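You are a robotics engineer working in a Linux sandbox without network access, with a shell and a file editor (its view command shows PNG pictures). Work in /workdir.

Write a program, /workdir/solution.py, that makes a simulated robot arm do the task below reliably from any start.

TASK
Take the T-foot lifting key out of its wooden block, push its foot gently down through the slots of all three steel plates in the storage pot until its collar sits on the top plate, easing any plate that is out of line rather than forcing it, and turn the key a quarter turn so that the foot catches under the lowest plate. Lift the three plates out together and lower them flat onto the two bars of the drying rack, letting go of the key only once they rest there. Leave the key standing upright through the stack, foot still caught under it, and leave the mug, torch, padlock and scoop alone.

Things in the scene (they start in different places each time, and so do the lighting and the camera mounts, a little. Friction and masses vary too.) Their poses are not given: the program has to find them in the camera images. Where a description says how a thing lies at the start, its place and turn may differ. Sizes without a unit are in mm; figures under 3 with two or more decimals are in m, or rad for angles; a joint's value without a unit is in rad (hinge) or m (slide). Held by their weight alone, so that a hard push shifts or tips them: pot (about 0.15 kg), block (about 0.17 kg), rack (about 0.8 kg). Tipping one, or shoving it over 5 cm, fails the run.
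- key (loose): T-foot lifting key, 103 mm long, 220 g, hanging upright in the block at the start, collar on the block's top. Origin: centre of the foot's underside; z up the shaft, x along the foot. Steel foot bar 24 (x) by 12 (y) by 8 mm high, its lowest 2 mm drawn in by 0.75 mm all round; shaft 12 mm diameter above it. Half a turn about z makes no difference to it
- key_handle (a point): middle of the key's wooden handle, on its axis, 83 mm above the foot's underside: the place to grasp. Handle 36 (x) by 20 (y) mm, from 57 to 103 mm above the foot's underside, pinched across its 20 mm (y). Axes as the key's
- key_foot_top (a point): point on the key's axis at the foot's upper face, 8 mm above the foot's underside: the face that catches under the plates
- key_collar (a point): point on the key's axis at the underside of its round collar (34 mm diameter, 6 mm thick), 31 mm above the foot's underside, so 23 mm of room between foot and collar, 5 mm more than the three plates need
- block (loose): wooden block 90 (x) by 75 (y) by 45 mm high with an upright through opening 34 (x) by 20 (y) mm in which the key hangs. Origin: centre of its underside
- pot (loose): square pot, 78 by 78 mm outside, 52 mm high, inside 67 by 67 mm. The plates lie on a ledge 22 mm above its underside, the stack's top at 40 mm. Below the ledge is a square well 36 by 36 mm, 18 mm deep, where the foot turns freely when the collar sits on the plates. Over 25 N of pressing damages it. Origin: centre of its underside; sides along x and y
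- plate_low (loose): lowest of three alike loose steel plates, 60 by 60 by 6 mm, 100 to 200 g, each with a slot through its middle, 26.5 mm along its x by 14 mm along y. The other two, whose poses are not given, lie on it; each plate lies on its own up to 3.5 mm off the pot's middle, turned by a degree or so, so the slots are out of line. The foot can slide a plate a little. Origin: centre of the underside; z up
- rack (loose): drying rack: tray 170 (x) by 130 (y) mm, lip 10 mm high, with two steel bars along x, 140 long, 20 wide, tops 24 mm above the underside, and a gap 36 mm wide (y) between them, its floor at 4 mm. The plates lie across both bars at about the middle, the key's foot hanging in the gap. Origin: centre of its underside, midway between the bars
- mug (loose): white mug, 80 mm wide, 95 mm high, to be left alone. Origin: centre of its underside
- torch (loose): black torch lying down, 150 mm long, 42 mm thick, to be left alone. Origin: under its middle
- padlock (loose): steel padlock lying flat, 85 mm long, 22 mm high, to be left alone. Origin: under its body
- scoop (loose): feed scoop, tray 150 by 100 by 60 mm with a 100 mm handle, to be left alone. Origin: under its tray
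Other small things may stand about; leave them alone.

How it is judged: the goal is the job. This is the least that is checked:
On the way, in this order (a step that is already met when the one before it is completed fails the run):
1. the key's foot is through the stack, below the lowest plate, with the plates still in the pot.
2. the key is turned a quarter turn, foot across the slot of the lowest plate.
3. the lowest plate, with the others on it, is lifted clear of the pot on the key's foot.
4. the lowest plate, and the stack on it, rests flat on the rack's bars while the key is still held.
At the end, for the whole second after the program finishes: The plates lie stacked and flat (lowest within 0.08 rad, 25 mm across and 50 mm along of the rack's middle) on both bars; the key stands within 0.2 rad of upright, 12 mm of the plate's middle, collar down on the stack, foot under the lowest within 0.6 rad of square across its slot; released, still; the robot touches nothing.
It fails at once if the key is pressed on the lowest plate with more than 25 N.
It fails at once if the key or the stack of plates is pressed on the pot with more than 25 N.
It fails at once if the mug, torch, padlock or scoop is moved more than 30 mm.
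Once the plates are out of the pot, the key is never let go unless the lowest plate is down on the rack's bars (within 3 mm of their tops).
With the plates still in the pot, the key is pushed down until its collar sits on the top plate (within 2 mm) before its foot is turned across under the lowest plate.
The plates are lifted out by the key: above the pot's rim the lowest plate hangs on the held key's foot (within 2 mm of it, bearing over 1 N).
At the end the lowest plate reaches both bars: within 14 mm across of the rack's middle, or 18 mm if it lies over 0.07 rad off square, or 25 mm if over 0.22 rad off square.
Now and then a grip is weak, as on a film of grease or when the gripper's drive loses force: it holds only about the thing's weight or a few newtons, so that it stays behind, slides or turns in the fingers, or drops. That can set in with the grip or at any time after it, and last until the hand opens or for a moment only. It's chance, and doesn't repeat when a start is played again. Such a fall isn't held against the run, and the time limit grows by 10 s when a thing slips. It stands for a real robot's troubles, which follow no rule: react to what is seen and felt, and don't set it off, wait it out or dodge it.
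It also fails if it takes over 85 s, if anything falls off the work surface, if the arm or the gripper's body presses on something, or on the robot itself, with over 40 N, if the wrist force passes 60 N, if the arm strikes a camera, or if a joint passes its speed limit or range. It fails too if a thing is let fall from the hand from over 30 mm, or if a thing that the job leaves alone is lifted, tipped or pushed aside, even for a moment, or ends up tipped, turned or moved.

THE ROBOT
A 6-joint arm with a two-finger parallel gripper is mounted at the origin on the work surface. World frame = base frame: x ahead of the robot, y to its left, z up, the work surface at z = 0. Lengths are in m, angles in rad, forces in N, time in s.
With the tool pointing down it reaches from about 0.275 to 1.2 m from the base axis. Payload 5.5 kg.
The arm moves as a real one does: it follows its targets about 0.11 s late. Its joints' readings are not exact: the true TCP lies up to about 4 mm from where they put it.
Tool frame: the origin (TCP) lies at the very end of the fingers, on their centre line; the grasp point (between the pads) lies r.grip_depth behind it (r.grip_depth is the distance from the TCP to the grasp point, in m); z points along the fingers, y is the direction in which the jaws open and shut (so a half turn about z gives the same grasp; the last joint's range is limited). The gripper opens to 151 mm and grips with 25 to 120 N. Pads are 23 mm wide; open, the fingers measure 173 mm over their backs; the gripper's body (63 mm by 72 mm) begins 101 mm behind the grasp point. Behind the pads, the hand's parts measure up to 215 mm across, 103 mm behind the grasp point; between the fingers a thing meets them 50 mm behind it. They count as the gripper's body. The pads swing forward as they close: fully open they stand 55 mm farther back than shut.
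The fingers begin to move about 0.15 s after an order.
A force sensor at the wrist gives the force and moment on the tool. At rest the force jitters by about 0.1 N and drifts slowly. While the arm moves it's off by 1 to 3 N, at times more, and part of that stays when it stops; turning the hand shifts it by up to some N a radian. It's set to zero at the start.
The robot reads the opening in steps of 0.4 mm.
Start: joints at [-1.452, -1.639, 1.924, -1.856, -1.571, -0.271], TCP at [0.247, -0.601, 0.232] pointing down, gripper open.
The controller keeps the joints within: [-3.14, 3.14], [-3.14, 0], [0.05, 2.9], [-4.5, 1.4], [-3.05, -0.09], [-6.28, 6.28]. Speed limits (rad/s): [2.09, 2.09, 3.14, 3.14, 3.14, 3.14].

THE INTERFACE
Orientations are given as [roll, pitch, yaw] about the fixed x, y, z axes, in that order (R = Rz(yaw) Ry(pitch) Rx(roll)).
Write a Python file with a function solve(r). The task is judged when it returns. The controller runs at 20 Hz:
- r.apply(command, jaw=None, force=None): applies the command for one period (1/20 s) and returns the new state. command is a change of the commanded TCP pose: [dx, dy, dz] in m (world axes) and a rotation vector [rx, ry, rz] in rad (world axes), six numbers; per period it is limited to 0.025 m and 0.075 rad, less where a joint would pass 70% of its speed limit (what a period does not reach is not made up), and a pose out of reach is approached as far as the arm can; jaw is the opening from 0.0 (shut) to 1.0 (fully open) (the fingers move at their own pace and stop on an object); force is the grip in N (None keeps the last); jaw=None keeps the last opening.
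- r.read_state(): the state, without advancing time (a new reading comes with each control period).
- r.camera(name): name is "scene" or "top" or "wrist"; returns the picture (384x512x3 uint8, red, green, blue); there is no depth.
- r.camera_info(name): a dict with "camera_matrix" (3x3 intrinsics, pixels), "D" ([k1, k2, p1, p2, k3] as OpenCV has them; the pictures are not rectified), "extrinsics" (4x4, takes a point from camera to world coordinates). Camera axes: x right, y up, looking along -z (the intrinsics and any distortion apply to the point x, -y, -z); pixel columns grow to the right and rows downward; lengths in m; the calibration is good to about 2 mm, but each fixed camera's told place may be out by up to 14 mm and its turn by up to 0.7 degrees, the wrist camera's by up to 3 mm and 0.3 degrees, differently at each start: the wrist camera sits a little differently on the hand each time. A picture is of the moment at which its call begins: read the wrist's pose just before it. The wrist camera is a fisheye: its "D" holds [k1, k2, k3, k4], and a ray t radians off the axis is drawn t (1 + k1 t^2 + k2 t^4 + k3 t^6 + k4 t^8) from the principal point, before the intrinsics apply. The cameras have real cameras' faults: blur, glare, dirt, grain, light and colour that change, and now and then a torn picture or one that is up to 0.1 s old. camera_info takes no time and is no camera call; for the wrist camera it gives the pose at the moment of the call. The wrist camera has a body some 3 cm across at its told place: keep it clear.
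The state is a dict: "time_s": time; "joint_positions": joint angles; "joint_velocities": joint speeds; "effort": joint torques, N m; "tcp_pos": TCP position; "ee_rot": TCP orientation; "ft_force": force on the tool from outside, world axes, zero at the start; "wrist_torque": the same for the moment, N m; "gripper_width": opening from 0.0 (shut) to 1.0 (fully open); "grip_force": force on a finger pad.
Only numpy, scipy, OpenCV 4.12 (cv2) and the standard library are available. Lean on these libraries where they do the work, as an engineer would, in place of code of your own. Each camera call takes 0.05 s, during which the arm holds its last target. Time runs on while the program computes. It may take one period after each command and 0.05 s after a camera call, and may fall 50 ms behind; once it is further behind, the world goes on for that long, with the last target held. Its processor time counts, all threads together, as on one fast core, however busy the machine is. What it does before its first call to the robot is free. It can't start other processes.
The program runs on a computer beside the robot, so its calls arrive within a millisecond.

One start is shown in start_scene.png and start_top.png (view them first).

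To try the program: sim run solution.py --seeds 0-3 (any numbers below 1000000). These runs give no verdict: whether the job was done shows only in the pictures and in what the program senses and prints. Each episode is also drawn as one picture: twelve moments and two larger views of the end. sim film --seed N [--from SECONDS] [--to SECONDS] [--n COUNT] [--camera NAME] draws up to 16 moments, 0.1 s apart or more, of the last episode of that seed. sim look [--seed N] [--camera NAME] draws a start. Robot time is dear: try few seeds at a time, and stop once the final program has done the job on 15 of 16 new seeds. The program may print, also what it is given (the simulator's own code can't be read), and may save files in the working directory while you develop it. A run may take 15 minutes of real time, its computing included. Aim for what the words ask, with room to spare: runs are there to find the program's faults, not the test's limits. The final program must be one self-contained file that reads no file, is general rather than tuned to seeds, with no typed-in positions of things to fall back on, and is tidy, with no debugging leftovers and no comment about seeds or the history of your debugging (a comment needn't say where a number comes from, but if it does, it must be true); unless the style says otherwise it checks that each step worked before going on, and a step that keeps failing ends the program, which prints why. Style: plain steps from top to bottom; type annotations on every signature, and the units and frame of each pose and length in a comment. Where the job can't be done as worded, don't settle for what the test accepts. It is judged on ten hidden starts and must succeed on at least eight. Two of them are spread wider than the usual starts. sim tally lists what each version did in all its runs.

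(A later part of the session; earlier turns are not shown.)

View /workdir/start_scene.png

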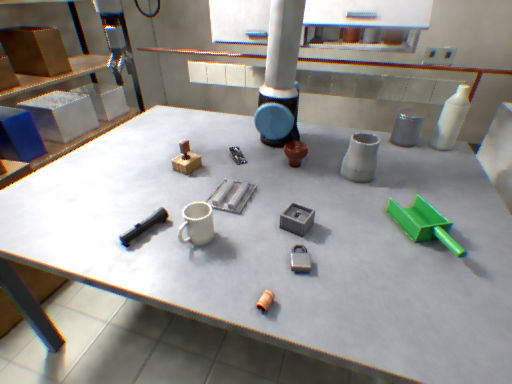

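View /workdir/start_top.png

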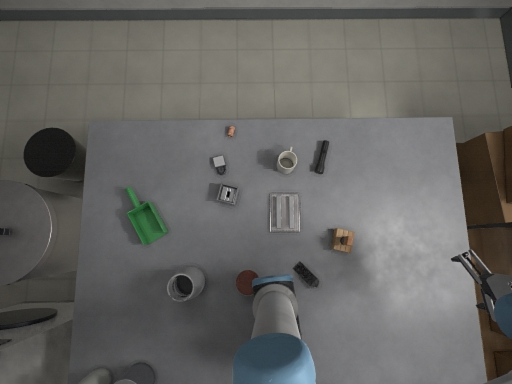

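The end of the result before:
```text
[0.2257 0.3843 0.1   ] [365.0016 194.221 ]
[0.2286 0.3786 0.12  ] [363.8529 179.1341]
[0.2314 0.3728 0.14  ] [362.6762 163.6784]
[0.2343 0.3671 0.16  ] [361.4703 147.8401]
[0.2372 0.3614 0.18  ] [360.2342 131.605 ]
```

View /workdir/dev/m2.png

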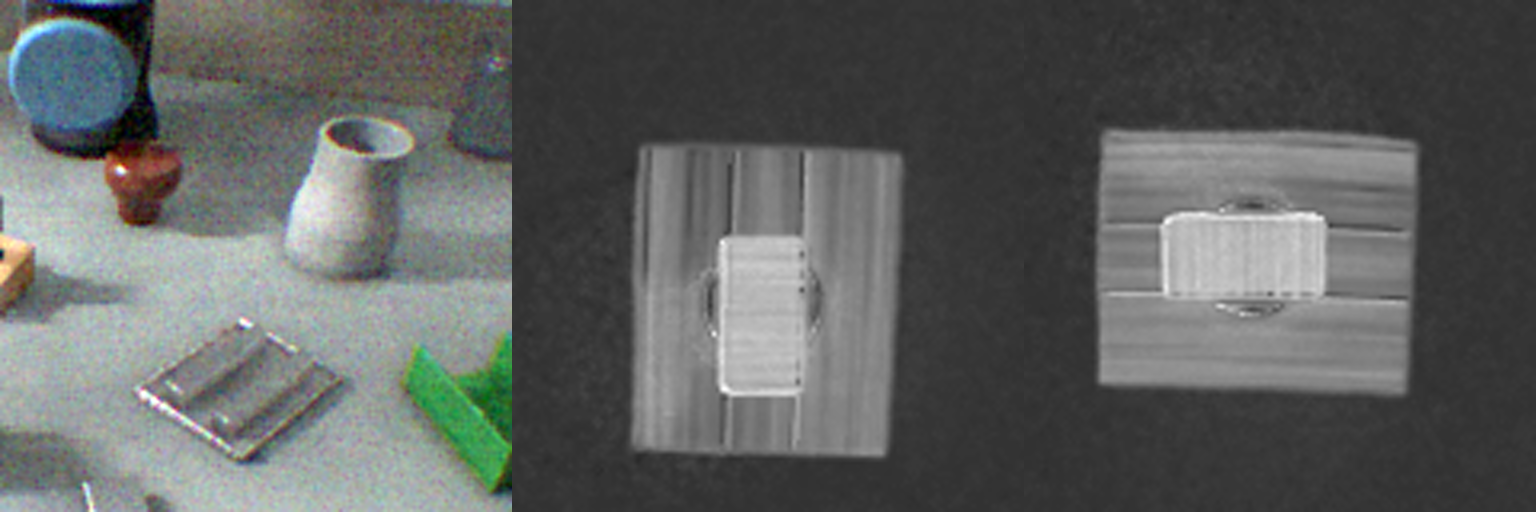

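```bash
cd /workdir; cat > solution.py <<'E'
"""Lift three slotted plates out of their pot with a T-foot key and set them on the drying rack.

Lengths are in m, angles in rad, forces in N and times in s. Positions are in the world frame
unless a comment says otherwise. A "place" is [x, y, z, yaw] of a thing's origin, world frame.
"""
from typing import Any, NamedTuple, Optional, Sequence

import cv2
import numpy as np
from scipy.optimize import minimize
from scipy.spatial.transform import Rotation

Array = np.ndarray


class Rect(NamedTuple):
    """A level rectangular edge of a thing: sides along x and y, and middle (m, thing's frame)."""
    length: float
    width: float
    z: float
    y: float = 0.0


# Heights on the key (m, above the underside of its foot).
FOOT_TOP = 0.008
COLLAR = 0.031
GRASP = 0.083
KEY_TOP = 0.103

# Heights in the scene (m, world z).
BLOCK_TOP = 0.045
POT_LEDGE = 0.022
STACK_TOP = 0.040
BAR_TOP = 0.024
CARRY_Z = 0.110  # of the foot: clears the mug
LOOK_Z = 0.135  # of the TCP; the open fingers end 55 mm higher

# Edges that the camera looks for (m, each thing's own frame).
BLOCK = [Rect(0.090, 0.075, BLOCK_TOP)]
HANDLE = [Rect(0.036, 0.020, KEY_TOP)]
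POT = [Rect(0.078, 0.078, 0.052), Rect(0.067, 0.067, 0.052)]
TOP_PLATE = [Rect(0.060, 0.060, STACK_TOP), Rect(0.0265, 0.014, STACK_TOP)]
RACK = [Rect(0.170, 0.130, 0.010), Rect(0.140, 0.020, BAR_TOP, 0.028), Rect(0.140, 0.020, BAR_TOP, -0.028)]

PERIOD = 0.05  # s
GRIP_FORCE = 80.0  # N
JAW_SPAN = 0.151  # m, fully open
JAW_CLEAR = 0.045  # m, opening that clears the handle
TOUCH_FORCE = 1.8  # N upward that counts as contact
PRESS_FORCE = 3.0  # N with which the foot feels for a slot
UP = np.array([0.0, 0.0, 1.0])


class Failed(Exception):
    """A step could not be done; the message says why."""


# ---------------------------------------------------------------- geometry

def turned(vectors: Array, yaw: float) -> Array:
    """Vectors (..., 3) turned by yaw about z."""
    c, s = np.cos(yaw), np.sin(yaw)
    return np.asarray(vectors) @ np.array([[c, s, 0.0], [-s, c, 0.0], [0.0, 0.0, 1.0]])


def nearest_half_turn(yaw: float, near: float) -> float:
    """yaw plus the number of half turns that brings it closest to near."""
    return yaw + np.pi * round((near - yaw) / np.pi)


def at_height(place: Array, z: float) -> Array:
    """The point at world height z over a place or point."""
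    return np.array([place[0], place[1], z])


def outline(model: Sequence[Rect], spacing: float) -> tuple[Array, Array]:
    """Points on a model's edges, corners left out, and their outward normals (thing's frame)."""
    points, normals = [], []
    for rect in model:
        half = np.array([rect.length, rect.width]) / 2
        for normal in np.array([[1.0, 0.0], [-1.0, 0.0], [0.0, 1.0], [0.0, -1.0]]):
            along = half * abs(normal[::-1])
            for share in np.linspace(-0.8, 0.8, max(12, int(2 * along.sum() / spacing))):
                points.append([*(half * normal + share * along + [0.0, rect.y]), rect.z])
                normals.append([*normal, 0.0])
    return np.array(points), np.array(normals)


def level_grid(centre: Array, reach: Array, step: float) -> Array:
    """World points (nx, ny, 3) on a level grid that reaches [x, y] either side of centre."""
    xs, ys = (c + step * np.arange(-n, n + 1) for c, n in zip(centre, np.rint(reach / step)))
    return np.stack(np.meshgrid(xs, ys, [centre[2]], indexing="ij"), -1)[:, :, 0]


# ---------------------------------------------------------------- vision

class View(NamedTuple):
    """A wrist camera picture (float RGB) with its lens and its pose (4x4, camera to world, m)."""
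    image: Array
    matrix: Array
    distortion: Array
    pose: Array

    def project(self, points: Array) -> Array:
        """Pixels (..., 2) at which the fisheye draws world points (..., 3)."""
        local = (points - self.pose[:3, 3]) @ self.pose[:3, :3] * [1, -1, -1]
        radius = np.hypot(local[..., :1], local[..., 1:2]) + 1e-12
        angle = np.arctan2(radius, local[..., 2:])
        drawn = angle * np.polyval([*self.distortion[::-1], 1.0], angle ** 2)
        return local[..., :2] / radius * drawn * self.matrix.diagonal()[:2] + self.matrix[:2, 2]

    def sample(self, points: Array) -> Array:
        """Colours (n, m, 3) seen at world points (n, m, 3)."""
        pixels = self.project(points).astype(np.float32)
        return cv2.remap(self.image, pixels, None, cv2.INTER_CUBIC, borderMode=cv2.BORDER_REPLICATE).clip(0)

    def shifted(self, shift: Array) -> "View":
        """The same view with the camera's position corrected by shift (m, world axes)."""
        pose = self.pose.copy()
        pose[:3, 3] += shift
        return self._replace(pose=pose)


def redness(colours: Array) -> Array:
    """About 0 for grey things, 0.1 for the block's wood and 0.2 for the handle's."""
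    return (colours[..., 0] - colours[..., 1]) / (colours[..., 0] + colours[..., 1] + 20)


def match_edges(views: Sequence[View], model: Sequence[Rect], centre: Array, reach: Array,
                yaws: Array, step: float) -> Array:
    """Scores (yaw, x, y), at most 1, of a model's edges at each point of a level grid."""
    rim = int(max(np.hypot(rect.length, rect.width) for rect in model) / 2 / step) + 2
    grid = level_grid(centre, step * (np.rint(reach / step) + rim), step)
    scores = np.zeros((len(yaws), *grid.shape[:2]), np.float32)
    for z in {rect.z for rect in model}:
        # Edge direction in a plan view at this height, as cosine and sine of twice its angle.
        direction = np.zeros((2, *grid.shape[:2]), np.float32)
        for view in views:
            plan = cv2.GaussianBlur(np.log(view.sample(grid + z * UP) + 20), (0, 0), 0.6)
            gx, gy = cv2.Sobel(plan, -1, 0, 1, scale=1 / 8), cv2.Sobel(plan, -1, 1, 0, scale=1 / 8)
            xx, yy, xy = (cv2.GaussianBlur(g.mean(2), (0, 0), 0.8) for g in (gx * gx, gy * gy, gx * gy))
            direction += np.array([xx - yy, 2 * xy]) / (xx + yy + 0.02 ** 2)
        points, normals = outline([rect for rect in model if rect.z == z], step)
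        for score, yaw in zip(scores, yaws):
            kernel = np.zeros((2 * rim + 1, 2 * rim + 1), np.float32)
            cells = np.rint(turned(points, yaw) / step).astype(int) + rim
            np.add.at(kernel, (cells[:, 0], cells[:, 1]), 2 * abs(normals[:, 0]) - 1)
            along = direction[0] * float(np.cos(2 * yaw)) + direction[1] * float(np.sin(2 * yaw))
            score += cv2.filter2D(along, -1, kernel)
    return scores[:, rim:-rim, rim:-rim] / (len(views) * len(outline(model, step)[0]))


def best_place(scores: Array, grid: Array, yaws: Array) -> tuple[Array, float]:
    """The place with the highest score, and that score."""
    k, i, j = np.unravel_index(scores.argmax(), scores.shape)
    return np.array([*grid[i, j], yaws[k]]), float(scores[k, i, j])


def refine(views: Sequence[View], model: Sequence[Rect], place: Array, by_colour: bool = False) -> Array:
    """The place nearby at which the contrast across the model's edges is greatest."""
    points, normals = outline(model, 0.003)
    sides = np.stack([points - 0.001 * normals, points + 0.001 * normals])
    unit = np.array([0.001, 0.001, 0.004, 0.02])

    def cost(change: Array) -> float:
        trial = place + change * unit
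        inner, outer = np.hstack([view.sample(turned(sides, trial[3]) + trial[:3]) for view in views])
        if by_colour:
            return -10 * np.tanh((redness(inner) - redness(outer)) / 0.15).mean()
        return -np.sqrt(abs(inner - outer).mean(-1) + 2).mean()

    options = {"initial_simplex": np.vstack([np.zeros(4), np.eye(4)]) - 0.2, "xatol": 0.03, "fatol": 0.01}
    return place + unit * minimize(cost, np.zeros(4), method="Nelder-Mead", options=options).x


def locate(views: Sequence[View], model: Sequence[Rect], centre: Array, reach: float,
           yaws: Array) -> tuple[Array, float]:
    """The place of a model within reach of centre, seen from close by, and its score."""
    step, box = 0.001, np.full(2, reach)
    scores = match_edges(views, model, centre, box, yaws, step)
    place, score = best_place(scores, level_grid(centre, box, step), yaws)
    return refine(views, model, place), score


def locate_upright_key(view: View, centre: Array, reach: float, yaws: Array) -> tuple[Array, float]:
    """The place of a key seen from above, and how much redder its handle is than its surroundings."""
    step, rim = 0.001, 27
    grid = level_grid(centre, np.full(2, reach + rim * step), step)
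    plan = redness(view.sample(grid + KEY_TOP * UP))
    cells = level_grid(np.zeros(3), np.full(2, rim * step), step)
    scores = []
    for yaw in yaws:
        beyond = (abs(turned(cells, -yaw))[..., :2] - np.array(HANDLE[0][:2]) / 2).max(-1)
        inner, outer = abs(beyond + 0.002) < 0.002, abs(beyond - 0.002) < 0.002
        scores.append(cv2.filter2D(plan, -1, inner / inner.sum() - outer / outer.sum()))
    place, score = best_place(np.array(scores)[:, rim:-rim, rim:-rim], grid[rim:-rim, rim:-rim], yaws)
    return refine([view], HANDLE, place, by_colour=True), score


# ---------------------------------------------------------------- the arm

class Arm:
    """The robot with its commanded TCP pose: pos (m, world) and yaw (rad), pointing down."""

    def __init__(self, robot: Any) -> None:
        self.robot = robot
        self.state = robot.read_state()
        self.pos = np.array(self.state["tcp_pos"], float)
        self.yaw = float(self.state["ee_rot"][2])
        camera = np.array(robot.camera_info("wrist")["extrinsics"])[:3, 3]
        self.camera_offset = turned(camera - self.pos, -self.yaw)  # m from the TCP, world axes at yaw 0
        self.camera_shift = np.zeros(3)  # correction to that offset
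        self.foot_drop = GRASP - robot.grip_depth  # m from the TCP down to the held key's origin

    def step(self, pos: Array, yaw: float, jaw: Optional[float] = None) -> None:
        """Command a pose for one period; jaw is the opening (m), None to keep it."""
        command = [*(pos - self.pos), 0.0, 0.0, yaw - self.yaw]
        self.state = self.robot.apply(command, None if jaw is None else jaw / JAW_SPAN, GRIP_FORCE)
        self.pos, self.yaw = np.array(pos, float), yaw

    def wait(self, seconds: float, jaw: Optional[float] = None) -> None:
        for _ in range(round(seconds / PERIOD)):
            self.step(self.pos, self.yaw, jaw)

    def move(self, pos: Array, yaw: Optional[float] = None, jaw: Optional[float] = None,
             pace: float = 1.0, settle: float = 0.3) -> None:
        """Move the TCP smoothly along a straight line; pace is a share of the usual speed."""
        start, start_yaw = self.pos, self.yaw
        turn = 0.0 if yaw is None else yaw - start_yaw
        distance = np.linalg.norm(pos - start)
        seconds = max(distance / 0.28, abs(turn) / 0.9, np.sqrt(distance / 0.3), PERIOD) / pace
        for phase in np.linspace(0, np.pi, int(np.ceil(seconds / PERIOD)) + 1)[1:]:
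            share = (1 - np.cos(phase)) / 2
            self.step(start + share * (pos - start), start_yaw + share * turn, jaw)
        self.wait(settle)

    def move_foot(self, point: Array, yaw: Optional[float] = None, pace: float = 1.0, settle: float = 0.3) -> None:
        """Move the held key's origin to a world point."""
        self.move(point + self.foot_drop * UP, yaw, pace=pace, settle=settle)

    def foot(self) -> Array:
        """Commanded world position of the held key's origin."""
        return self.pos - self.foot_drop * UP

    def lift_force(self) -> float:
        """Upward force on the tool, as last read."""
        return float(self.state["ft_force"][2])

    def weigh(self) -> float:
        """Upward force on the tool, averaged at rest."""
        readings = []
        for _ in range(4):
            self.wait(PERIOD)
            readings.append(self.lift_force())
        return float(np.mean(readings))

    def opening(self) -> float:
        return float(self.state["gripper_width"]) * JAW_SPAN

    def look(self) -> View:
        """The median of three wrist pictures, which drops grain and a torn one."""
        info = self.robot.camera_info("wrist")
        a, b, c = (self.robot.camera("wrist") for _ in range(3))
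        image = np.clip(a, np.minimum(b, c), np.maximum(b, c)).astype(np.float32)
        view = View(image, *(np.array(info[name], float) for name in ("camera_matrix", "D", "extrinsics")))
        return view.shifted(turned(self.camera_shift, self.yaw))

    def look_down_on(self, place: Array, yaw: float, z: float = LOOK_Z) -> View:
        """Open the hand, bring the camera over a place with the TCP at height z, and look."""
        pos = at_height(place[:3] - turned(self.camera_offset, yaw), z)
        pos[:2] *= max(1.0, 0.31 / np.linalg.norm(pos[:2]))  # stay within the arm's reach
        self.move(pos, yaw, jaw=JAW_SPAN, settle=0.4)
        return self.look()

    def lower_to_touch(self, tare: float, lowest: float, speed: float) -> bool:
        """Lower the key until it touches; False if its foot gets down to world z = lowest first."""
        while self.lift_force() - tare < TOUCH_FORCE:
            if self.foot()[2] < lowest:
                return False
            self.step(self.pos - speed * PERIOD * UP, self.yaw)
        return True


# ---------------------------------------------------------------- finding things

def survey(arm: Arm) -> dict[str, Array]:
    """Rough places of the block, pot and rack, seen from high above the table."""
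    centre, reach, step = np.array([0.55, 0.0, 0.0]), np.array([0.25, 0.50]), 0.003
    grid = level_grid(centre, reach, step)
    wanted = {"block": (BLOCK, np.pi, 0.5), "pot": (POT, np.pi / 2, 0.72), "rack": (RACK, np.pi, 0.6)}
    places = {}
    for viewpoint in ([0.53, 0.0, 0.0], [0.58, 0.2, 0.0], [0.58, -0.2, 0.0]):
        view = arm.look_down_on(np.array(viewpoint), 0.0, z=0.33)
        red = redness(view.sample(grid + BLOCK_TOP * UP))
        wooden = cv2.blur((red > np.median(red) + 0.04).astype(np.float32), (21, 21))
        for name in wanted.keys() - places.keys():
            model, symmetry, least_score = wanted[name]
            yaws = np.arange(-symmetry / 2, symmetry / 2, 0.08)
            scores = match_edges([view], model, centre, reach, yaws, step)
            place, score = best_place(scores * (wooden if name == "block" else wooden < 0.7), grid, yaws)
            print("DBG survey", name, place, score)
            if score > least_score:
                places[name] = place
        if len(places) == len(wanted):
            return places
    raise Failed("cannot see the " + " or the ".join(wanted.keys() - places.keys()))


def measure_rack(arm: Arm, rough: Array) -> Array:
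    """The rack's place, seen from close above."""
    for yaw in (np.clip(arm.yaw, -0.8, 0.8), 0.0, 1.2):
        view = arm.look_down_on(rough, yaw)
        rack, score = locate([view], RACK, rough[:3], 0.015, rough[3] + np.linspace(-0.08, 0.08, 7))
        print("DBG rack", rack, score)
        if score > 0.55:
            return rack
    raise Failed("cannot make out the rack from close by")


def measure_pot(arm: Arm, rough: Array) -> tuple[Array, Array]:
    """Places of the pot and its top plate. Two views half a turn apart also calibrate the camera."""
    spread = np.linspace(-0.12, 0.12, 9)
    yaws = rough[3] + np.concatenate([spread, spread + np.pi / 2])
    for first, second in ((-np.pi / 2, np.pi / 2), (1.0, 1.0 - np.pi)):
        views = [arm.look_down_on(rough, yaw) for yaw in (first, second)]
        (a, score_a), (b, score_b) = (locate([view], TOP_PLATE, rough[:3], 0.016, yaws) for view in views)
        shift = at_height((b - a) / 2, 0.0)
        print("DBG plate", a, b, score_a, score_b)
        if min(score_a, score_b) < 0.6 or abs(a[3] - b[3]) > 0.05 or np.linalg.norm(shift) > 0.007:
            continue
        arm.camera_shift = turned(shift, -first)
        plate = (a + b) / 2
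        views = [views[0].shifted(shift), views[1].shifted(-shift)]
        pot, score = locate(views, POT, plate[:3], 0.004, plate[3] + spread / 2)
        print("DBG pot", pot, score, "plate off", turned((plate - pot)[:3], -plate[3]), arm.camera_shift)
        return pot, plate
    raise Failed("two views of the top plate do not agree")


def measure_key(arm: Arm, block: Array) -> Array:
    """The place of the key hanging in its block."""
    foot = at_height(block, BLOCK_TOP - COLLAR)
    view = arm.look_down_on(block, block[3])
    key, score = locate_upright_key(view, foot, 0.016, block[3] + np.linspace(-0.45, 0.45, 19))
    print("DBG key", key, score)
    if score < 0.03:
        raise Failed("cannot see the key in its block")
    key[2] = foot[2]
    return key


# ---------------------------------------------------------------- holding the key

def handle_ends(arm: Arm) -> Array:
    """Where the held handle's outline begins and ends (m along tool x, in the plane of its top)."""
    step = 0.0002
    strip = level_grid(np.zeros(3), np.array([0.06, 0.004]), step)
    points = turned(strip, arm.yaw) + arm.foot() + KEY_TOP * UP
    red = redness(arm.look().sample(points)).mean(1)
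    inside = np.flatnonzero(red > (np.percentile(red, 15) + np.percentile(red, 85)) / 2)
    ends = strip[inside[[0, -1]], 0, 0]
    print("DBG ends", round(arm.state["time_s"], 2), ends, np.percentile(red, [15, 85]), arm.opening(), arm.state["grip_force"], arm.lift_force())
    return ends


def grip(arm: Arm) -> None:
    """Close on the handle."""
    arm.wait(0.6, jaw=0.0)
    if not 0.014 < arm.opening() < 0.023:
        raise Failed("the fingers did not close on the handle")


def take_key(arm: Arm, block: Array) -> None:
    """Grasp the key and draw it out of the block."""
    for _ in range(3):
        key = measure_key(arm, block)
        arm.move(at_height(key, LOOK_Z), key[3], jaw=JAW_CLEAR, settle=0.2)
        arm.move_foot(key[:3])
        empty = arm.weigh()
        grip(arm)
        handle_ends(arm)
        arm.move_foot(key[:3] + 0.012 * UP)
        weight = empty - arm.weigh()
        print("DBG key weight", weight)
        handle_ends(arm)
        if weight > 1.6:
            arm.move_foot(at_height(key, CARRY_Z), settle=0.0)
            return
        arm.move_foot(key[:3])
        arm.wait(0.5, jaw=JAW_CLEAR)
        arm.move(at_height(key, LOOK_Z), settle=0.0)
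    raise Failed("the key keeps staying behind in its block")


# ---------------------------------------------------------------- working the key

def feeling_path(start: Array, middle: Array, radius: float) -> Array:
    """Points [x, y] (m, world), one a period, along which the foot feels for a slot.

    The small loop about start frees a foot whose drawn-in tip is in the slot already. The wide loop
    about the pot's middle crosses every place where the slot can be.
    """
    def loop(centre: Array, size: float) -> list[Array]:
        angles = np.arctan2(*(middle - start)[::-1]) + np.linspace(0, 2 * np.pi, 25)
        return [centre, *(centre + size * np.column_stack([np.cos(angles), np.sin(angles)])), centre]

    corners = np.array(loop(start, 0.0016) + loop(middle, radius))
    along = np.r_[0.0, np.linalg.norm(np.diff(corners, axis=0), axis=1).cumsum()]
    stops = np.arange(0.0, along[-1], 0.009 * PERIOD)
    return np.column_stack([np.interp(stops, along, axis) for axis in corners.T])


def feel_for_slot(arm: Arm, tare: float, pot: Array, radius: float) -> bool:
    """Slide the foot about, pressing lightly, until it sinks; False if it never does."""
    level = arm.pos[2]
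    for point in feeling_path(arm.pos[:2], pot[:2], radius):
        excess = arm.lift_force() - tare - PRESS_FORCE
        arm.step(at_height(point, arm.pos[2] + np.clip(1.5e-5 * excess, -1e-4, 3e-4)), arm.yaw)
        while arm.lift_force() - tare < 1.0 and arm.pos[2] > level - 0.0012:
            arm.step(arm.pos - 0.0002 * UP, arm.yaw)
        if arm.pos[2] <= level - 0.0012:
            return True
    return False


def insert_key(arm: Arm, pot: Array, plate: Array) -> None:
    """Ease the foot through the three slots until the collar sits on the top plate."""
    seated = STACK_TOP - COLLAR  # world z of the foot
    arm.move_foot(at_height(plate, CARRY_Z), nearest_half_turn(plate[3], arm.yaw), settle=0.0)
    arm.move_foot(at_height(plate, STACK_TOP + 0.006))
    handle_ends(arm)
    tare = arm.weigh()
    radii = [0.0032, 0.0042, 0.0050]
    while arm.lower_to_touch(tare, seated - 0.005, speed=0.006):
        print("DBG stall", round(arm.state["time_s"], 2), turned(arm.foot() - at_height(pot, 0), -arm.yaw) * 1e3)
        if arm.foot()[2] < seated + 0.004:
            handle_ends(arm)
            return
        if not feel_for_slot(arm, tare, pot, radii[0]):
            handle_ends(arm)
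            radii.pop(0)
            if not radii:
                raise Failed("the foot finds no way through the plates")
    raise Failed("the collar did not meet the top plate")


def turn_key(arm: Arm, pot: Array, rack: Array) -> None:
    """Give the key a quarter turn, collar just off the plates and foot clear of the well's walls."""
    offset = np.clip(turned(arm.foot() - pot[:3], -arm.yaw), -0.0025, 0.0025)
    arm.move_foot(arm.foot() + 0.001 * UP, settle=0.0)
    arm.move_foot(at_height(pot[:3] + turned(offset, arm.yaw), arm.foot()[2]), pace=0.3, settle=0.0)
    way = 1.0 if nearest_half_turn(rack[3], arm.yaw) > arm.yaw else -1.0
    arm.move_foot(arm.foot(), arm.yaw + way * np.pi / 2, pace=0.8)


def lift_plates(arm: Arm) -> None:
    """Lift the stack out of the pot on the key's foot."""
    seat = arm.foot()
    tare = arm.weigh()
    handle_ends(arm)
    arm.move_foot(seat + 0.010 * UP, pace=0.25)
    weight = tare - arm.weigh()
    print("DBG stack weight", weight)
    handle_ends(arm)
    if weight < 2.4:
        raise Failed("the plates did not come up")
    arm.move_foot(at_height(seat, CARRY_Z), pace=0.6, settle=0.0)


def set_on_rack(arm: Arm, rack: Array) -> None:
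    """Lower the stack onto the bars and the collar onto the stack, then let go."""
    landing = BAR_TOP - FOOT_TOP  # world z of the foot
    arm.move_foot(at_height(rack, CARRY_Z), nearest_half_turn(rack[3], arm.yaw), pace=0.8, settle=0.0)
    arm.move_foot(at_height(rack, landing + 0.007), pace=0.7)
    handle_ends(arm)
    if not arm.lower_to_touch(arm.weigh(), landing - 0.006, speed=0.008):
        raise Failed("the plates did not meet the bars")
    print("DBG landed", arm.foot())
    arm.move_foot(arm.foot() - 0.002 * UP, pace=0.3)
    if not arm.lower_to_touch(arm.weigh(), landing - 0.011, speed=0.006):
        raise Failed("the collar did not meet the stack")
    print("DBG collar", arm.foot())
    handle_ends(arm)
    arm.wait(0.6, jaw=JAW_CLEAR)
    arm.move(at_height(rack, LOOK_Z + 0.01))
    arm.look_down_on(rack, arm.yaw)


def solve(r: Any) -> None:
    cv2.setNumThreads(1)
    arm = Arm(r)
    try:
        rough = survey(arm)
        pot, plate = measure_pot(arm, rough["pot"])
        rack = measure_rack(arm, rough["rack"])
        take_key(arm, rough["block"])
        insert_key(arm, pot, plate)
        turn_key(arm, pot, rack)
        lift_plates(arm)
        set_on_rack(arm, rack)
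        print("Done: the plates lie on the rack with the key standing through them.")
    except Failed as reason:
        print(f"Stopped: {reason}.")
E
cat > dev/rec.txt <<'E'

import pickle, os
np.set_printoptions(precision=4,suppress=True,linewidth=200)
_solve=solve
class Rec:
    def __init__(s,r): s.r=r; s.grip_depth=r.grip_depth; s.log=[]; s.views=[]
    def apply(s,c,jaw=None,force=None):
        c,jaw=inject(s,c,jaw)
        st=s.r.apply(c,jaw=jaw,force=force); s.log.append((np.array(c),jaw,st)); return st
    def read_state(s): return s.r.read_state()
    def camera_info(s,n): return s.r.camera_info(n)
    def camera(s,n):
        st=s.r.read_state(); i=s.r.camera_info(n); im=s.r.camera(n); s.views.append((n,st,i,im)); return im
def inject(s,c,jaw): return c,jaw
def solve(r):
    q=Rec(r)
    try: _solve(q)
    finally:
        key=int(abs(r.camera_info('top')['extrinsics'][0][3])*1e6); n=0
        while os.path.exists(f'dev/rec/{key}_{n}.pkl'): n+=1
        print('rec',f'{key}_{n}','t',r.read_state()['time_s']); pickle.dump((q.views,q.log),open(f'dev/rec/{key}_{n}.pkl','wb'))
E
mkdir -p dev/rec; cat solution.py dev/rec.txt > dev/run.py; sim run dev/run.py --seeds 0-3
```

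```text
seed 0: ran (45.03 s, 0.78 s of it while the program computed)
  peaks (forces smoothed over 0.04 s; joint_speed as a share of its limit): {'wrist_N': 9.52, 'joint_speed': 0.51}
  printed:
    DBG survey rack [ 0.517   0.288   0.     -0.5308] 0.823661744594574
    DBG survey block [ 0.439  -0.003   0.     -0.1308] 0.8535911440849304
    DBG survey pot [ 0.406  -0.219   0.      0.7346] 0.9025258421897888
    DBG plate [ 0.4115 -0.2215 -0.0038  2.2791] [ 0.4144 -0.2252 -0.0034  2.2845] 0.935124397277832 0.9286746978759766
    DBG pot [ 0.4156 -0.2217 -0.0036  2.2762] 0.821578323841095 plate off [ 0.0004  0.0031 -0.    ] [0.0019 0.0014 0.    ]
    DBG rack [ 0.5128  0.2918 -0.0027 -0.5113] 0.8661562204360962
    DBG key [ 0.4357 -0.0038  0.007  -0.1075] 0.07106058299541473
    DBG ends 16.38 [-0.0152  0.06  ] [0.0015 0.199 ] 0.017319940318302387 79.7387182078262 6.557374550200293
    DBG key weight 2.1228220435470284
    DBG ends 17.23 [-0.0154  0.06  ] [0.0015 0.1961] 0.017319940318302387 79.91807475686073 -1.999740807576576
    DBG ends 19.63 [-0.0158  0.0324] [0.0024 0.2027] 0.017319940318302387 79.92518117534928 -1.96423346036407
    DBG stall 22.33 [-0.4348 -3.1491 31.9   ]
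    DBG stall 23.78 [-1.9126 -3.7595 28.1014]
    DBG stall 25.38 [-0.5535 -4.5825 25.9205]
    DBG stall 29.28 [ 0.2488 -5.951   9.1126]
    DBG ends 29.28 [-0.0164  0.0324] [0.001  0.2008] 0.017319940318302387 80.93366870423779 4.1447182507334
    DBG ends 32.63 [-0.0156  0.0318] [0.0013 0.1934] 0.017319940318302387 80.03324805758893 -2.1459499597017704
    DBG stack weight 4.819267935179253
    DBG ends 34.03 [-0.0152  0.032 ] [0.0018 0.1932] 0.017319940318302387 80.34057890530676 -6.952017058237073
    DBG ends 38.58 [-0.0156  0.0324] [0.0023 0.1869] 0.017319940318302387 80.40571623947471 -6.556086779234078
    DBG landed [0.5128 0.2918 0.0166]
    DBG collar [0.5128 0.2918 0.0113]
    DBG ends 41.08 [-0.016   0.0322] [0.0028 0.1896] 0.017319940318302387 82.24051040131599 4.6918701020499665
    Done: the plates lie on the rack with the key standing through them.
    rec 385202_0 t 43.7333
seed 1: ran (41.93 s, 0.78 s of it while the program computed)
  peaks (forces smoothed over 0.04 s; joint_speed as a share of its limit): {'wrist_N': 9.71, 'joint_speed': 0.62}
  printed:
    DBG survey block [ 0.439  -0.192   0.     -0.2908] 0.7639632225036621
    DBG survey rack [0.4    0.303  0.     0.0292] 0.8545380234718323
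    DBG survey pot [ 0.586  -0.009   0.      0.2546] 0.9225879311561584
    DBG plate [ 0.5886 -0.0091 -0.0044  0.234 ] [ 0.5867 -0.012  -0.0039  0.2346] 0.9338258504867554 0.9336944818496704
    DBG pot [ 0.5866 -0.011  -0.0024  0.2471] 0.9053959250450134 plate off [ 0.0011  0.0002 -0.0017] [ 0.0015 -0.0009  0.    ]
    DBG rack [ 0.3949  0.3027 -0.0038  0.0252] 0.8878759741783142
    DBG key [ 0.4458 -0.1941  0.0064 -0.3189] 0.054986339062452316
    DBG ends 16.38 [-0.0156  0.0572] [-0.0111  0.1585] 0.017319940318302387 79.73816307261586 6.7911362596601315
    DBG key weight 2.426890433159983
    DBG ends 17.23 [-0.0158  0.059 ] [-0.0121  0.16  ] 0.017319940318302387 79.90141647322162 -2.3542163108568253
    DBG ends 19.62 [-0.016   0.0314] [-0.0331  0.1504] 0.017319940318302387 79.908929837693 -2.084537063946541
    DBG stall 22.98 [ 1.1386  0.2004 28.    ]
    DBG stall 23.43 [ 1.1386  0.2004 26.1926]
    DBG stall 26.82 [ 0.4838 -1.2472  9.2035]
    DBG ends 26.82 [-0.0162  0.0314] [-0.0289  0.1552] 0.017319940318302387 81.05516745708883 4.986509753046851
    DBG ends 29.98 [-0.0156  0.0316] [-0.0258  0.1719] 0.017319940318302387 80.00203024290386 -1.9314540319424593
    DBG stack weight 4.86589801339527
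    DBG ends 31.38 [-0.0156  0.0314] [-0.0294  0.1698] 0.017319940318302387 80.37065046373755 -6.947045239320976
    DBG ends 35.48 [-0.016  0.02 ] [-0.0358  0.1377] 0.017319940318302387 80.40483669145033 -6.553859867771571
    DBG landed [0.3949 0.3027 0.0162]
    DBG collar [0.3949 0.3027 0.0112]
    DBG ends 37.98 [-0.017  0.022] [-0.0357  0.1292] 0.017319940318302387 82.08134665503167 2.6116311299093042
    Done: the plates lie on the rack with the key standing through them.
    rec 357802_0 t 40.625
seed 2: ran (42.14 s, 0.74 s of it while the program computed)
  peaks (forces smoothed over 0.04 s; joint_speed as a share of its limit): {'wrist_N': 9.79, 'joint_speed': 0.65}
  printed:
    DBG survey rack [ 0.514  -0.162   0.     -0.3708] 0.7835615277290344
    DBG survey pot [ 0.421   0.141   0.     -0.7854] 0.881044328212738
    DBG survey block [ 0.601  -0.012   0.     -0.1308] 0.9197201132774353
    DBG plate [ 0.4179  0.1441 -0.0037 -0.7877] [ 0.4232  0.1398 -0.003  -0.7826] 0.9300707578659058 0.9456546902656555
    DBG pot [ 0.4191  0.1434 -0.003  -0.773 ] 0.8092379570007324 plate off [ 0.0021  0.     -0.0004] [0.0021 0.0026 0.    ]
    DBG rack [ 0.516  -0.1581 -0.0042 -0.368 ] 0.8660406470298767
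    DBG key [ 0.6033 -0.0071  0.0088 -0.0994] 0.05940625071525574
    DBG ends 15.39 [-0.015  0.06 ] [0.0052 0.1555] 0.01767340848806366 79.80253916233778 5.595024307078837
    DBG key weight 2.1797538697525027
    DBG ends 16.24 [-0.0154  0.06  ] [0.0063 0.1551] 0.017319940318302387 79.90457297069952 -2.1304817031022565
    DBG ends 18.64 [-0.0152  0.0328] [0.0041 0.1602] 0.017319940318302387 79.91698576603085 -2.0980437389715494
    DBG stall 21.09 [ 2.0679  0.0316 33.4   ]
    DBG stall 22.84 [ 0.9361  1.1588 31.5256]
    DBG stall 23.99 [ 0.9361  1.1588 25.5083]
    DBG stall 27.24 [ 0.5099 -0.3694  8.699 ]
    DBG ends 27.24 [-0.0156  0.0326] [0.0044 0.1594] 0.017319940318302387 80.85339923389256 2.8326464379802108
    DBG ends 30.39 [-0.0156  0.0322] [0.0058 0.1248] 0.017319940318302387 79.98856077902019 -1.962150547319918
    DBG stack weight 4.347725169859995
    DBG ends 31.79 [-0.0156  0.032 ] [0.0051 0.1257] 0.017319940318302387 80.35109800519422 -6.302409186935124
    DBG ends 35.64 [-0.0154  0.0324] [0.0042 0.1532] 0.017319940318302387 80.35602960269898 -6.088324269893697
    DBG landed [ 0.516  -0.1581  0.0158]
    DBG collar [ 0.516  -0.1581  0.0108]
    DBG ends 38.19 [-0.0156  0.0324] [0.0041 0.1549] 0.017319940318302387 82.20135705079883 4.530642263725087
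    Done: the plates lie on the rack with the key standing through them.
    rec 376245_0 t 40.8417
seed 3: ran (43.18 s, 0.72 s of it while the program computed)
  peaks (forces smoothed over 0.04 s; joint_speed as a share of its limit): {'wrist_N': 9.61, 'joint_speed': 0.55}
  printed:
    DBG survey block [ 0.484  -0.171   0.     -0.4508] 0.7929823398590088
    DBG survey pot [ 0.493  -0.027   0.      0.0946] 0.9120652079582214
    DBG survey rack [0.409  0.144  0.     0.0292] 0.8916615843772888
    DBG plate [ 0.4914 -0.0279 -0.0032  0.0966] [ 0.4938 -0.0281 -0.0019  0.0967] 0.9392880201339722 0.9526468515396118
    DBG pot [ 0.4922 -0.0278 -0.002   0.1126] 0.8201200366020203 plate off [ 0.0003 -0.0003 -0.0005] [0.0001 0.0012 0.    ]
    DBG rack [ 0.4037  0.1413 -0.0036  0.0037] 0.8973201513290405
    DBG key [ 0.4861 -0.1702  0.0098 -0.4277] 0.05707477033138275
    DBG ends 15.68 [-0.0154  0.0578] [0.0041 0.212 ] 0.017319940318302387 79.61313303094357 6.129764682163681
    DBG key weight 2.160469770717288
    DBG ends 16.52 [-0.0154  0.059 ] [0.0037 0.2101] 0.017319940318302387 79.91147676017135 -2.406036928443724
    DBG ends 18.73 [-0.0158  0.0304] [0.0043 0.2013] 0.017319940318302387 79.93586509488523 -2.3042301539310452
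    DBG stall 21.12 [ 0.3401 -0.2992 33.7   ]
    DBG stall 23.12 [ 1.618  -1.2417 27.8325]
    DBG stall 24.88 [ 1.8788  0.3307 25.6563]
    DBG stall 27.82 [1.4356 0.2527 9.146 ]
    DBG ends 27.82 [-0.0162  0.0302] [0.0049 0.2014] 0.017319940318302387 80.780048542656 1.4335221926388095
    DBG ends 30.98 [-0.016   0.0466] [0.0053 0.1738] 0.017319940318302387 80.03656924702227 -2.1621409409048193
    DBG stack weight 4.757617003113191
    DBG ends 32.38 [-0.016   0.0318] [0.0086 0.1739] 0.017319940318302387 80.21863365545869 -6.937879816409067
    DBG ends 36.67 [-0.0158  0.0316] [0.0039 0.1912] 0.017319940318302387 80.25680209044367 -6.646329654888751
    DBG landed [0.4037 0.1413 0.0162]
    DBG collar [0.4037 0.1413 0.0109]
    DBG ends 39.23 [-0.0166  0.0298] [0.0044 0.1886] 0.017319940318302387 82.2731311339885 5.409516755760487
    Done: the plates lie on the rack with the key standing through them.
    rec 388343_0 t 41.875
seed 0 drawn, picture: /workdir/pics/film_13_0.png
seed 1 drawn, picture: /workdir/pics/film_13_1.png
seed 2 drawn, picture: /workdir/pics/film_13_2.png
seed 3 drawn, picture: /workdir/pics/film_13_3.png
4 run
```

View /workdir/pics/film_13_0.png

```bash
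cd /workdir/dev; cat > u.py <<'E'
import sys,pickle; sys.path.insert(0,'/workdir'); sys.dont_write_bytecode=True
from solution import *
np.set_printoptions(precision=4,suppress=True,linewidth=200)
def load(n):
    V,L=pickle.load(open(f'/workdir/dev/rec/{n}.pkl','rb'))
    V=[v for v in V if v[0]=='wrist']
    return [(V[k][1],View(np.median([v[3] for v in V[k:k+3]],0).astype('f4'),*(np.array(V[k][2][n]) for n in ("camera_matrix","D","extrinsics")))) for k in range(0,len(V),3)],L
def crop(v,x,y,n=96,s=256): return cv2.resize(v.image[y-n//2:y+n//2,x-n//2:x+n//2].astype('u1'),(s,s),interpolation=cv2.INTER_CUBIC)
def sheet(ims,w,name='m.png'):
    ims=ims+[ims[0]*0]*(-len(ims)%w)
    cv2.imwrite('/workdir/dev/'+name,np.vstack([np.hstack(ims[i:i+w]) for i in range(0,len(ims),w)])[...,::-1])
E
python3 -c "
from u import *
ims=[]
for n in ('385202_0','357802_0','376245_0','388343_0'):
    V,L=load(n)
    ims+=[crop(V[1][1],264,110,80),crop(V[2][1],264,110,80),crop(V[4][1],264,110),crop(V[9][1],264,200,110),crop(V[11][1],264,200,110),crop(V[-1][1],264,110,140)]
sheet(ims,6)
"
```

View /workdir/dev/m.png

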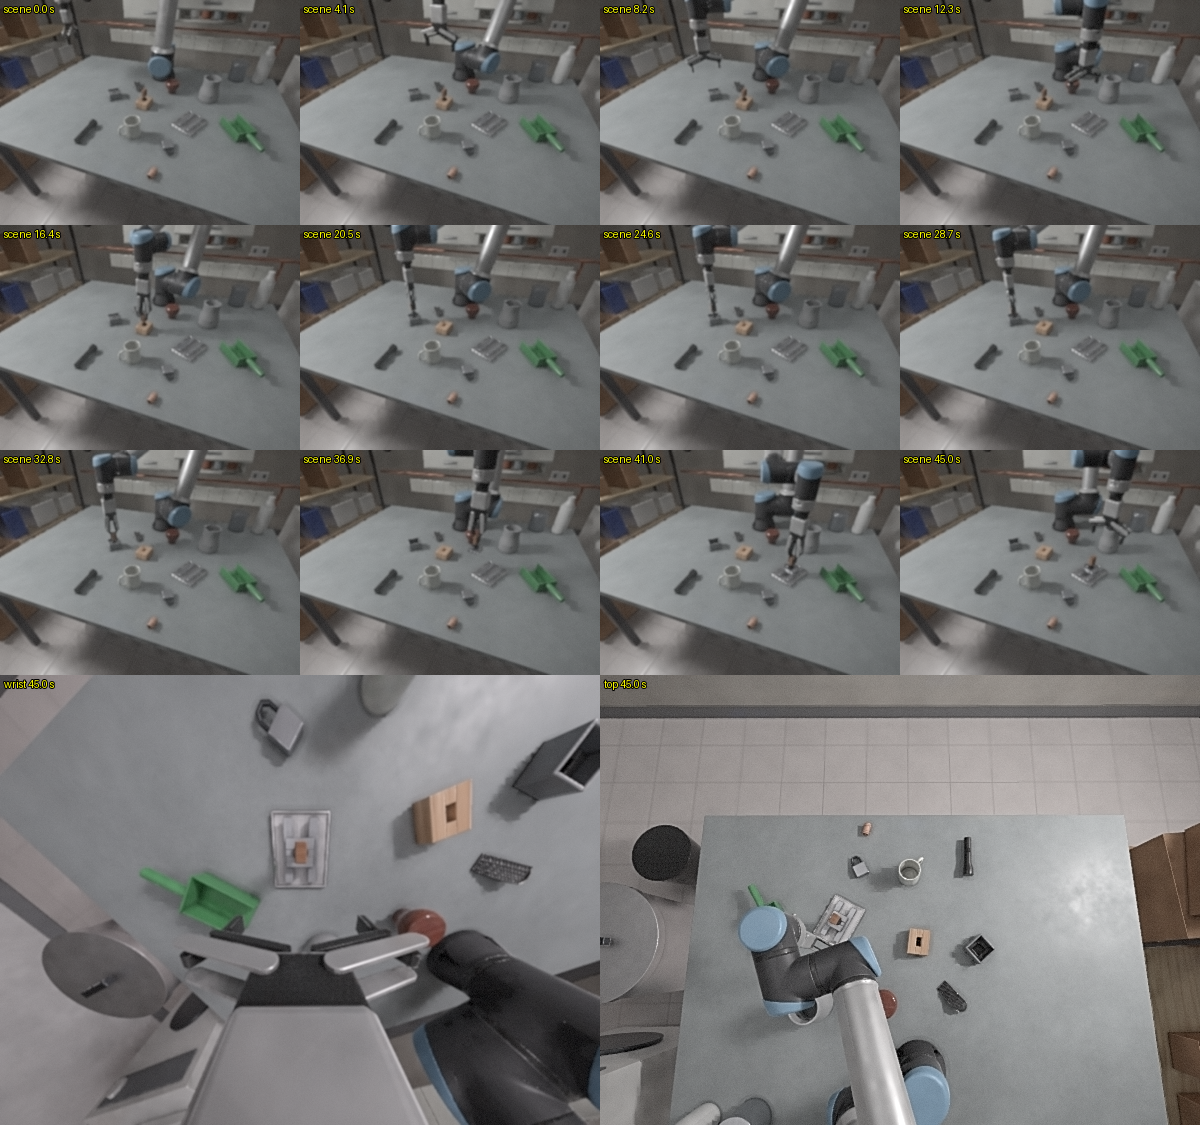

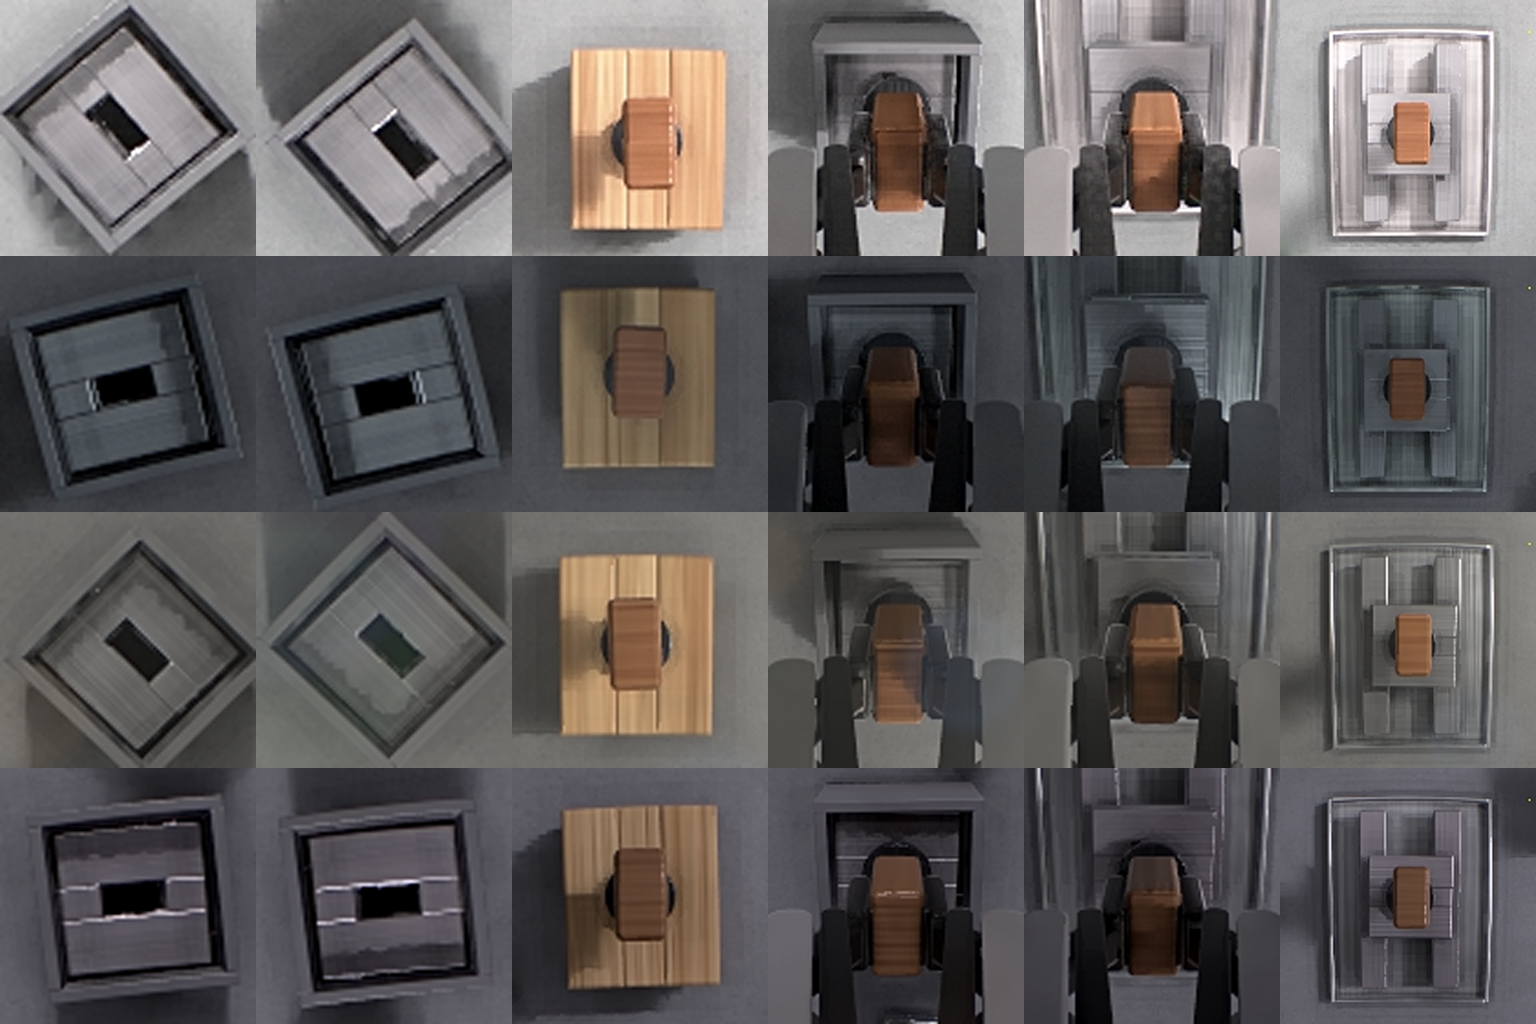

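```bash
cd /workdir/dev; cat > t3.py <<'E'
from u import *
import glob
ims=[]
def hue(v):
    im=cv2.GaussianBlur(v.image,(0,0),.7)
    g=np.median(im[:200].reshape(-1,3)[::7],0); im=im*g.mean()/g
    r,gg,b=np.moveaxis(im,-1,0)
    return np.degrees(np.arctan2(np.sqrt(3)*(gg-b),2*r-gg-b)),redness(im)
def add(v,x,y,n):
    h,r=hue(v)
    c=cv2.applyColorMap((h*6).clip(0,255).astype('u1'),cv2.COLORMAP_JET)[...,::-1]*(r>.05)[...,None]
    ims.extend([crop(v,x,y,n),crop(v._replace(image=c),x,y,n)])
    return h,r
for n in ('385202_0','357802_0','376245_0','388343_0'):
    V,L=load(n)
    h,r=add(V[4][1],264,110,96)
    print(n,'handle',np.percentile(h[105:125,262:272],[5,50,95]),np.percentile(r[105:125,262:272],[5,50,95]),'block',np.percentile(h[90:135,243:252],[5,50,95]),np.percentile(r[90:135,243:252],[5,50,95]))
    add(V[5][1],264,190,130)
    k=V[5][0]['tcp_pos']; u=V[3][1].project(k).astype(int).clip(50,[460,330]); add(V[3][1],*u,96)
sheet(ims,6)
E
python3 t3.py
```

View /workdir/dev/m.png

```text
385202_0 handle [19.9949 20.5073 21.1125] [0.1812 0.1869 0.1945] block [24.7325 26.5439 35.2174] [0.063  0.1125 0.1308]
357802_0 handle [22.1376 23.1829 32.0399] [0.0919 0.1444 0.1504] block [33.9548 35.9097 37.2572] [0.0663 0.0776 0.0924]
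376245_0 handle [21.8331 22.7729 23.4563] [0.1168 0.1612 0.1682] block [26.7881 31.7792 32.8352] [0.072  0.0879 0.1004]
388343_0 handle [23.7975 24.275  24.7407] [0.1547 0.1599 0.1719] block [31.1464 32.5196 33.6453] [0.0872 0.1004 0.1155]
```

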